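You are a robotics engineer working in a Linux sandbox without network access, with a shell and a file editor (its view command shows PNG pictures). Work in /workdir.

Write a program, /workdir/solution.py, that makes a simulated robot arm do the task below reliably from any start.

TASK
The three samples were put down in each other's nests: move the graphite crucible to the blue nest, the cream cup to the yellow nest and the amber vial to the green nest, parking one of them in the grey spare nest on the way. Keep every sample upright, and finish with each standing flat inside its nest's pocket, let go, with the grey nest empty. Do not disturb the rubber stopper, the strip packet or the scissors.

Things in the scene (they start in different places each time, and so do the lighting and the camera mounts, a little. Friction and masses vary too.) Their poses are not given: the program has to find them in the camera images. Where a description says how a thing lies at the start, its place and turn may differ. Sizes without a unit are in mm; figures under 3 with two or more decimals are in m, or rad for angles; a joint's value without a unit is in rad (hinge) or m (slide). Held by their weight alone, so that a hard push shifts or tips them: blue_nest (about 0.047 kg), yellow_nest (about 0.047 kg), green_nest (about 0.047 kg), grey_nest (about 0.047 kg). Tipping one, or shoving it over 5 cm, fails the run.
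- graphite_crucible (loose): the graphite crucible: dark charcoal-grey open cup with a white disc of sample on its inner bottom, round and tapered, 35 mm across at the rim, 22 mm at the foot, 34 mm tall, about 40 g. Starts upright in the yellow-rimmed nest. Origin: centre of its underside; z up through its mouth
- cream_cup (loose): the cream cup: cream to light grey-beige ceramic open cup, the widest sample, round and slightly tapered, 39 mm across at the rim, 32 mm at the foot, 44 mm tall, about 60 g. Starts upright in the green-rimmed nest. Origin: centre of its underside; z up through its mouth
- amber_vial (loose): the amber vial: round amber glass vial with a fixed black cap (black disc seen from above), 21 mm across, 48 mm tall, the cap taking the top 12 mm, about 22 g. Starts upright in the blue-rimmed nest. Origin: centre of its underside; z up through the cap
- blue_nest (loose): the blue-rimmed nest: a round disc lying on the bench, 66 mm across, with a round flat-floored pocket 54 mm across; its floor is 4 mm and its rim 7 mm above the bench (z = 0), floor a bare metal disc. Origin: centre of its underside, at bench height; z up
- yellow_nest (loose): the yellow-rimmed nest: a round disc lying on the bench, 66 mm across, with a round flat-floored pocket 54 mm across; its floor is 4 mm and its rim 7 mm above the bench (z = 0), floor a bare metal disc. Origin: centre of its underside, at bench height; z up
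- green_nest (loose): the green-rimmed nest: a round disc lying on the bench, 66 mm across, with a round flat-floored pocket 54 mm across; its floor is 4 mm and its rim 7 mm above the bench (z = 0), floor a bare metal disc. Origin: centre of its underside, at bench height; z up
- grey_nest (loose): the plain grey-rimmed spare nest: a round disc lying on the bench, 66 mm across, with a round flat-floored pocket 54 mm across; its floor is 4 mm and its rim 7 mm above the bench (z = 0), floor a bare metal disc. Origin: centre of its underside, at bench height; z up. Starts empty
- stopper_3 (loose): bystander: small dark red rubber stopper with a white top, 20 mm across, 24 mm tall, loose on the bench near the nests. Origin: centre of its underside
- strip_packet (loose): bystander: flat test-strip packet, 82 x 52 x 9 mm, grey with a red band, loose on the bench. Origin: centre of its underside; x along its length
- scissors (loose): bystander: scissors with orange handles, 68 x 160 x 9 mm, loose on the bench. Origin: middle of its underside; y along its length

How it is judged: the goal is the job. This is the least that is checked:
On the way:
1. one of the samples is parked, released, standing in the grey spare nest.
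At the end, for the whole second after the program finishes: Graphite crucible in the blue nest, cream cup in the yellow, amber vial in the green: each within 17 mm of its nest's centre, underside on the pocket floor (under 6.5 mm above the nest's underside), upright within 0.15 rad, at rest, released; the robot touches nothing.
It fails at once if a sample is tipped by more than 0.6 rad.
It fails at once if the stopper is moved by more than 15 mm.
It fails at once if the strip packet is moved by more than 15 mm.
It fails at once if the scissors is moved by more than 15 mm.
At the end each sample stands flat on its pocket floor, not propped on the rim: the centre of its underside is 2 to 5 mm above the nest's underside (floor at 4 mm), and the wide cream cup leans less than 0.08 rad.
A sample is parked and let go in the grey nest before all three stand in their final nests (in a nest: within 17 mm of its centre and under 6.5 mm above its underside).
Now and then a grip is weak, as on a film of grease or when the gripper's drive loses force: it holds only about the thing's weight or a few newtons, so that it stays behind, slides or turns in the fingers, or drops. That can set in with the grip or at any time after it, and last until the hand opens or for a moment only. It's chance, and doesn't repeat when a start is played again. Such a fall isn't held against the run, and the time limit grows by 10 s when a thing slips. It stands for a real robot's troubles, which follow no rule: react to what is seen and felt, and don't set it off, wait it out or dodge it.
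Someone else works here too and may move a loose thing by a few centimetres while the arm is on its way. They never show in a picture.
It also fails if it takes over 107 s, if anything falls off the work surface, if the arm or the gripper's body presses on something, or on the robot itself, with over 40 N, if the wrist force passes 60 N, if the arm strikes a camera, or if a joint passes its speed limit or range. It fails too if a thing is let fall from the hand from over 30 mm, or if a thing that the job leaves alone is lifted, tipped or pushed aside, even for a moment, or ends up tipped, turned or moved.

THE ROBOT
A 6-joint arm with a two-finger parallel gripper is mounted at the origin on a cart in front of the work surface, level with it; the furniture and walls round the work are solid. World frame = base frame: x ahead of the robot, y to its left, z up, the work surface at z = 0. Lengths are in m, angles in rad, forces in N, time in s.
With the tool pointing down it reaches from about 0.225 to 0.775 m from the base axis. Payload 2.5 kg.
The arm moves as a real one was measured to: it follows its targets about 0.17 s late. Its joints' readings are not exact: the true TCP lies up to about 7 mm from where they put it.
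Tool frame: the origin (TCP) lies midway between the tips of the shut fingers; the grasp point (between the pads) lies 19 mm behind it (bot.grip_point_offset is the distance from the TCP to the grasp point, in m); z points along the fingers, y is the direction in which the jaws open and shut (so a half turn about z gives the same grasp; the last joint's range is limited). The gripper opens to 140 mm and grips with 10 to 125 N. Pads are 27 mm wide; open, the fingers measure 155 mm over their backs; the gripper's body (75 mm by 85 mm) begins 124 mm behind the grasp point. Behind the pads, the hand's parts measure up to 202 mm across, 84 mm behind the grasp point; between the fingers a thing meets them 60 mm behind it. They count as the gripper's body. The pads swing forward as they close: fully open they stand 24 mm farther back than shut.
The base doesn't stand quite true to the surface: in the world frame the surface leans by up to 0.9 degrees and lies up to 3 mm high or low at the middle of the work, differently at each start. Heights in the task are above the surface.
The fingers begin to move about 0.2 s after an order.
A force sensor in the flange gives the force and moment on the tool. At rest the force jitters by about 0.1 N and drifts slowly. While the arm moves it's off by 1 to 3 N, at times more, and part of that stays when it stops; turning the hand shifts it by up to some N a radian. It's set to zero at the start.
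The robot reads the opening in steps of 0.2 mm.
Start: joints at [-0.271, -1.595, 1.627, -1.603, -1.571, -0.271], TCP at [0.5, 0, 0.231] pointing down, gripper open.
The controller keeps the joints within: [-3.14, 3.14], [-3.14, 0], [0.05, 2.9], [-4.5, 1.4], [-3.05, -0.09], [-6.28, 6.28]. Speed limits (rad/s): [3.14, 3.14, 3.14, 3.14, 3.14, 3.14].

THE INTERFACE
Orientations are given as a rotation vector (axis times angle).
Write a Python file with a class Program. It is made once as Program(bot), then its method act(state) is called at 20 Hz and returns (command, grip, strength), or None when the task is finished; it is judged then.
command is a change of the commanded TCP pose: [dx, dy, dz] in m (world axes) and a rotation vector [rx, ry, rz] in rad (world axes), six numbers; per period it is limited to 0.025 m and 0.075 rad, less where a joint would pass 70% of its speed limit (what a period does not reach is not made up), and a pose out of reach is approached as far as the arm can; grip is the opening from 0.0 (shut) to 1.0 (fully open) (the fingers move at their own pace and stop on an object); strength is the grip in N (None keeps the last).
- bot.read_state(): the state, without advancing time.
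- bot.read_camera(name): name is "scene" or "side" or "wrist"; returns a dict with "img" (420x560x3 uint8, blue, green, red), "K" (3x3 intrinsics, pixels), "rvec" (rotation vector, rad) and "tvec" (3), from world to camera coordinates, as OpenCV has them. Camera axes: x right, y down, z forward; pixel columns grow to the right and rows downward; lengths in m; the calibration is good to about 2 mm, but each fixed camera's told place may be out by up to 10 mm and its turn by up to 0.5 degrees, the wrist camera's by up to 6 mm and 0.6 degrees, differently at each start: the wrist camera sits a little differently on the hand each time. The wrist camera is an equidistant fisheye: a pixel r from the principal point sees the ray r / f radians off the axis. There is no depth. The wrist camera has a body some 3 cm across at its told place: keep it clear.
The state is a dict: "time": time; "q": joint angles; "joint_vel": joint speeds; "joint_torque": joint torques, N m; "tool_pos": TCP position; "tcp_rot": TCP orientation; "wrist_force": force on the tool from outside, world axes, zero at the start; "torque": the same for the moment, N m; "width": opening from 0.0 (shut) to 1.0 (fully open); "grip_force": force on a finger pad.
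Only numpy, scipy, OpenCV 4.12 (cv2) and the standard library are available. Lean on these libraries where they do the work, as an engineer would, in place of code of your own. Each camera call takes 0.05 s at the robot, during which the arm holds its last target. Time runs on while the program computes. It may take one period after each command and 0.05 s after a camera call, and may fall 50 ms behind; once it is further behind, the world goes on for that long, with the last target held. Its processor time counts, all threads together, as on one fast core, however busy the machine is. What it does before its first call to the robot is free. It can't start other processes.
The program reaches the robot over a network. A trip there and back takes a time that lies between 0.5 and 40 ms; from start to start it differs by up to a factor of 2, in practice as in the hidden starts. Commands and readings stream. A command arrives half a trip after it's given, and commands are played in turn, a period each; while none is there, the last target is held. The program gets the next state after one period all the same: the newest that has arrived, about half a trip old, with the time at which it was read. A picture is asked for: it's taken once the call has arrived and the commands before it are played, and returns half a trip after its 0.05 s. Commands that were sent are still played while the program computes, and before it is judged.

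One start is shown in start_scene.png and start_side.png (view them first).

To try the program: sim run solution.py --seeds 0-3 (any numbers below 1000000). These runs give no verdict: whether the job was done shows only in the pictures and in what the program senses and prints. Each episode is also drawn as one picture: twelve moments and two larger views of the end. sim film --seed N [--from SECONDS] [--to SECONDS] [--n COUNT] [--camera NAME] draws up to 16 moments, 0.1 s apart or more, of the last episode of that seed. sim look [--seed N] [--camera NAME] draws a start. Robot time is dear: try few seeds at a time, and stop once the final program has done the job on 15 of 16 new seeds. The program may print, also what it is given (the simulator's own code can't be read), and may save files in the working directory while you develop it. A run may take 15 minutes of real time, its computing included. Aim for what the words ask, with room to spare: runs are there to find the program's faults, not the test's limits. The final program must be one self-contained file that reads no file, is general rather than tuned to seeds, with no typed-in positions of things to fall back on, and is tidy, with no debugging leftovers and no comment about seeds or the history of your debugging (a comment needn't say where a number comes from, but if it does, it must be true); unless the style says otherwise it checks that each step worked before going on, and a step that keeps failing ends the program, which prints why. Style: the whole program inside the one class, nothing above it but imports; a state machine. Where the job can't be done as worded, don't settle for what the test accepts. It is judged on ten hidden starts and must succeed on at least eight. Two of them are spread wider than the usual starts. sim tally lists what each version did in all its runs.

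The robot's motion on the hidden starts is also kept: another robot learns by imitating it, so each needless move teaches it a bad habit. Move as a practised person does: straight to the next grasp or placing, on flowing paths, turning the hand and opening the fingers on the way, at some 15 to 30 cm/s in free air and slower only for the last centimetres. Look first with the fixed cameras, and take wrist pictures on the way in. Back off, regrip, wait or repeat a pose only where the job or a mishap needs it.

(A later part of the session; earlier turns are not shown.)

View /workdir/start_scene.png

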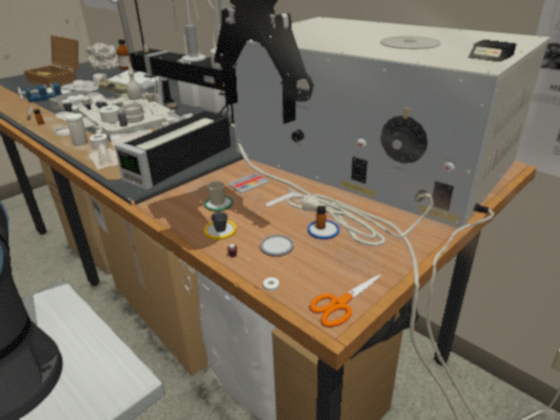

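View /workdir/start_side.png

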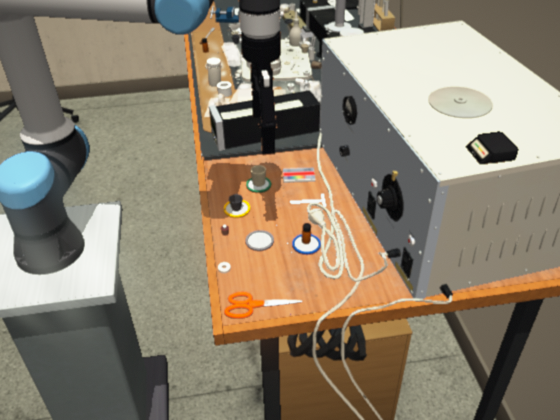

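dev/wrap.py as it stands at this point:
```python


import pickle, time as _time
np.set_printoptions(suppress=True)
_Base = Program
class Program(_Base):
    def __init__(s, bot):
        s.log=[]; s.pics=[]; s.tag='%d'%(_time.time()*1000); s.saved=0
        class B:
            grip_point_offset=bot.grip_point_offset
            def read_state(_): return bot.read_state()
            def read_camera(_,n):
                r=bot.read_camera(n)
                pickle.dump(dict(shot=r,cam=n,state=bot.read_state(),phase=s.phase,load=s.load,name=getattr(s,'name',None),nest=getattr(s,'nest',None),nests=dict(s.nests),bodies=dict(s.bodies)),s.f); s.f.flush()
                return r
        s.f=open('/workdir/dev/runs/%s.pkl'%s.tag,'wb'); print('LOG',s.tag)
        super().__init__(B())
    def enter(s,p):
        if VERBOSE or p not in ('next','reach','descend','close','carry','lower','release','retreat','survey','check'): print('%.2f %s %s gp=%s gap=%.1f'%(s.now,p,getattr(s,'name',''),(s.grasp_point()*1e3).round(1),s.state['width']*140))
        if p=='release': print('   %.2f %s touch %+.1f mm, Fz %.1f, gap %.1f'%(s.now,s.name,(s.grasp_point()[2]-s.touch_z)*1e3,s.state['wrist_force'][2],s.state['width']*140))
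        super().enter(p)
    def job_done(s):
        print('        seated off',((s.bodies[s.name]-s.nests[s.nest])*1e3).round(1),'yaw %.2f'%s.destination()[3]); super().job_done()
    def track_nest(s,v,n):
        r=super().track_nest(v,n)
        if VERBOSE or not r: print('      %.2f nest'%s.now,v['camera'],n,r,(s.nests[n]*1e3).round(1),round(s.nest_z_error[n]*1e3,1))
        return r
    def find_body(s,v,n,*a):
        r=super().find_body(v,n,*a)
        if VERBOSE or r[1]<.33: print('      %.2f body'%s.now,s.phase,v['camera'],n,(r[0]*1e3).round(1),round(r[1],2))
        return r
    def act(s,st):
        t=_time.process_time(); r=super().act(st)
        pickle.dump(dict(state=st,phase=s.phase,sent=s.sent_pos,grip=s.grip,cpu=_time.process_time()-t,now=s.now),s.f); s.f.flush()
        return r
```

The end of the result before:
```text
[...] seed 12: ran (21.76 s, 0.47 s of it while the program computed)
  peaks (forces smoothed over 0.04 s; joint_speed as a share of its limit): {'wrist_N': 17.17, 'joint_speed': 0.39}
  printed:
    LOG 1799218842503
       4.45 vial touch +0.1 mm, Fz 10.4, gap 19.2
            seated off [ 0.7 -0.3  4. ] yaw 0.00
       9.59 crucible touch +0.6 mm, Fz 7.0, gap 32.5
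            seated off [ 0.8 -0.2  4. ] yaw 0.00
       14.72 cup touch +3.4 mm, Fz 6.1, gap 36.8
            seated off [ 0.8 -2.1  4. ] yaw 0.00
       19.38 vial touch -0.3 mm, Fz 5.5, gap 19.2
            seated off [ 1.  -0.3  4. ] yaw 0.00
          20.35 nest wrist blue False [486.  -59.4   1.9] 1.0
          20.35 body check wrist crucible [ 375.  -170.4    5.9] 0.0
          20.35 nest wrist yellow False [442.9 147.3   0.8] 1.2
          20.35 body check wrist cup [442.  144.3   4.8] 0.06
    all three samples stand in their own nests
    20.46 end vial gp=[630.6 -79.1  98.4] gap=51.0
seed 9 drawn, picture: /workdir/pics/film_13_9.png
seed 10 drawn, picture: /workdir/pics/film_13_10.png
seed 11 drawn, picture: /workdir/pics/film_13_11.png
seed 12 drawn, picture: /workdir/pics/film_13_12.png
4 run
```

View /workdir/pics/film_13_11.png

```bash
cd /workdir; cat >> dev/rl.py <<'E'
def fsheet(tags,cols=8,cams=('side','scene')):
    T=[]
    for tag in tags:
      for p,r,v in views(load(tag)[1]):
        if r['cam'] not in cams or r['phase']=='survey':continue
        im=v['img'][...,:3].copy()
        cv2.drawContours(im,cv2.findContours(255-v['img'][...,3],cv2.RETR_LIST,cv2.CHAIN_APPROX_NONE)[0],-1,(0,255,0),1)
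        u=p.project(v,r['nests'][r['nest']]).astype(int)
        im=cv2.resize(im[u[1]-70:u[1]+40,u[0]-55:u[0]+55],None,fx=2.2,fy=2.2,interpolation=cv2.INTER_CUBIC);cv2.putText(im,'%.2f %s %s'%(r['state']['time'],r['phase'],r['cam']),(3,14),0,.5,(255,255,0));T.append(im)
    T+=[T[0]*0]*(-len(T)%cols)
    cv2.imwrite('/workdir/dev/z.png',np.vstack([np.hstack(T[i:i+cols]) for i in range(0,len(T),cols)]))
E
python3 -c "
exec(open('dev/rl.py').read())
dump(1799218843336,7.2,9.0)
fsheet([1799218842928,1799218843336])
sheet(1799218843336,(170,330,210,370),f=1.5,cols=8)"
```

View /workdir/dev/z.png

View /workdir/dev/o.png

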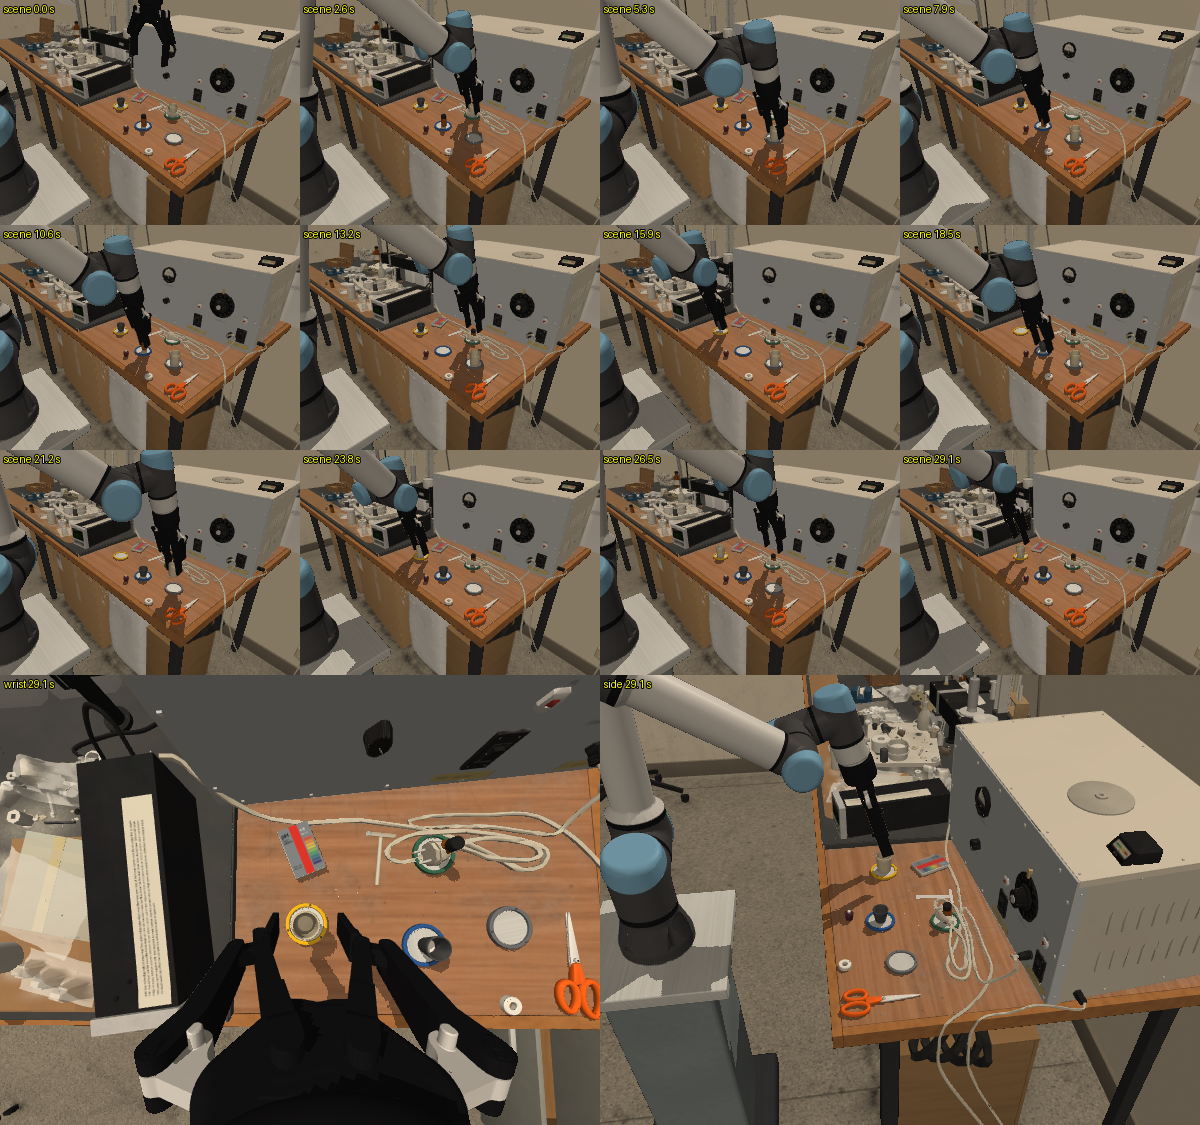

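```text
7.267 descend  [483.6  -6.2  23.2] [483.6  -6.2  35.1] [-0.7  0.5 -1. ] g51 w51.0 f0.0 cpu0
7.317 descend  [483.6  -6.2  22.9] [483.6  -6.2  31.9] [-1.3 -0.4  0.2] g51 w51.0 f0.0 cpu0
7.367 close    [483.6  -6.2  22.8] [483.6  -6.3  28.9] [-0.9  0.  -0.9] g0 w51.0 f0.0 cpu0
7.417 close    [483.6  -6.2  22.7] [483.6  -6.2  26.5] [-1.2 -0.5 -0.4] g0 w51.0 f0.0 cpu0
7.467 close    [483.6  -6.2  22.7] [483.6  -6.2  25. ] [-1.2 -0.3 -0.3] g0 w51.0 f0.0 cpu0
7.517 close    [483.6  -6.2  22.7] [483.6  -6.2  24. ] [-1.1 -0.4  0.1] g0 w51.0 f0.0 cpu0
7.567 close    [483.6  -6.2  22.7] [483.6  -6.2  23.4] [-1.1 -0.2  0. ] g0 w51.0 f0.0 cpu0
7.617 close    [483.6  -6.2  22.7] [483.6  -6.2  23.1] [-0.9 -0.3 -0.1] g0 w43.1 f0.0 cpu0
7.667 close    [483.6  -6.2  22.7] [483.6  -6.2  22.9] [-1.2 -0.1  0. ] g0 w30.8 f0.0 cpu0
7.717 close    [483.6  -6.2  22.7] [483.6  -6.2  22.8] [-1.9  0.9  6.8] g0 w19.0 f20.7 cpu0
7.767 carry    [483.6  -6.2  23.5] [483.8  -6.3  22.9] [-1.3 -0.1  2.4] g0 w19.0 f19.7 cpu0
7.817 carry    [483.6  -6.2  25.7] [483.8  -6.3  22.9] [-1.6  0.1  2.3] g0 w19.0 f19.7 cpu0
7.867 carry    [483.6  -6.2  29. ] [483.7  -6.3  23. ] [-0.9 -0.4  0.2] g0 w19.0 f19.6 cpu1
7.917 carry    [483.6  -6.2  33.1] [483.6  -6.2  23.3] [-1.2 -0.3 -1. ] g0 w19.0 f19.5 cpu0
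7.967 carry    [483.6  -6.2  37.8] [483.5  -6.2  24.4] [-1.2  0.1 -0.8] g0 w19.2 f18.7 cpu0
8.017 carry    [483.6  -6.2  42.7] [483.5  -6.2  26.4] [-1.4  0.  -1. ] g0 w20.5 f2.6 cpu0
8.067 carry    [483.6  -6.2  47.7] [483.5  -6.2  29.3] [-1.3 -0.5 -0.6] g0 w20.7 f0.8 cpu0
8.117 carry    [483.7  -6.3  52.3] [483.6  -6.2  33. ] [-1.1 -0.4 -0.3] g0 w20.7 f0.3 cpu0
8.167 carry    [485.6  -6.5  56.5] [483.6  -6.2  37.2] [-0.7 -0.3 -0.5] g0 w19.8 f0.2 cpu0
8.217 carry    [489.8  -7.1  59.7] [483.7  -6.3  41.7] [-1.3 -0.3 -0.2] g0 w18.6 f1.9 cpu0
8.267 carry    [496.2  -7.9  61.9] [484.   -6.3  46.2] [-1.5 -0.2 -0.4] g0 w18.6 f1.0 cpu0
8.317 carry    [504.3  -9.   62.6] [485.1  -6.5  50.6] [-1.9 -0.3  0. ] g0 w18.6 f0.4 cpu0
8.367 carry    [513.9 -10.3  62.6] [487.6  -6.8  54.5] [-2.3 -0.4  0.3] g0 w18.5 f0.3 cpu0
8.417 carry    [524.6 -11.7  62.6] [491.7  -7.4  57.6] [-2.4 -0.5  0.4] g0 w15.4 f0.0 cpu0
8.467 recover  [524.6 -11.7  62.8] [497.5  -8.2  59.9] [-1.7  0.5  0.3] g51 w1.2 f0.0 cpu0
8.517 recover  [524.6 -11.7  63.5] [504.9  -9.2  61.3] [-1.6 -0.6 -0.3] g51 w0.0 f0.0 cpu0
8.567 recover  [524.6 -11.7  64.6] [512.2 -10.2  62.1] [ 0.2 -0.7  0. ] g51 w0.0 f0.0 cpu0
8.617 recover  [524.6 -11.7  65.9] [517.3 -10.9  62.5] [-0.4 -0.5  0.3] g51 w0.0 f0.0 cpu0
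8.667 recover  [524.6 -11.7  67.4] [520.4 -11.3  62.9] [-0.8 -0.5 -0.1] g51 w0.0 f0.0 cpu0
8.717 recover  [524.6 -11.7  68.9] [522.2 -11.5  63.6] [-1.1  0.2 -0.5] g51 w7.9 f0.0 cpu0
8.767 recover  [524.6 -11.7  70.4] [523.3 -11.6  64.6] [-1.2  0.  -0.4] g51 w20.2 f0.0 cpu0
8.817 recover  [524.6 -11.7  71.7] [523.8 -11.6  65.8] [-1.1 -0.  -0.4] g51 w32.8 f0.0 cpu0
8.867 recover  [524.6 -11.7  72.7] [524.2 -11.7  67.1] [-1.1 -0.2  0.1] g51 w45.3 f0.0 cpu0
8.917 next     [524.6 -11.7  73.5] [524.4 -11.7  68.5] [-1.  -0.6 -0.1] g51 w50.8 f0.0 cpu0
8.967 reach    [523.5 -11.6  73.7] [524.5 -11.7  69.8] [-1.2  0.  -0.4] g51 w51.0 f0.0 cpu0
```

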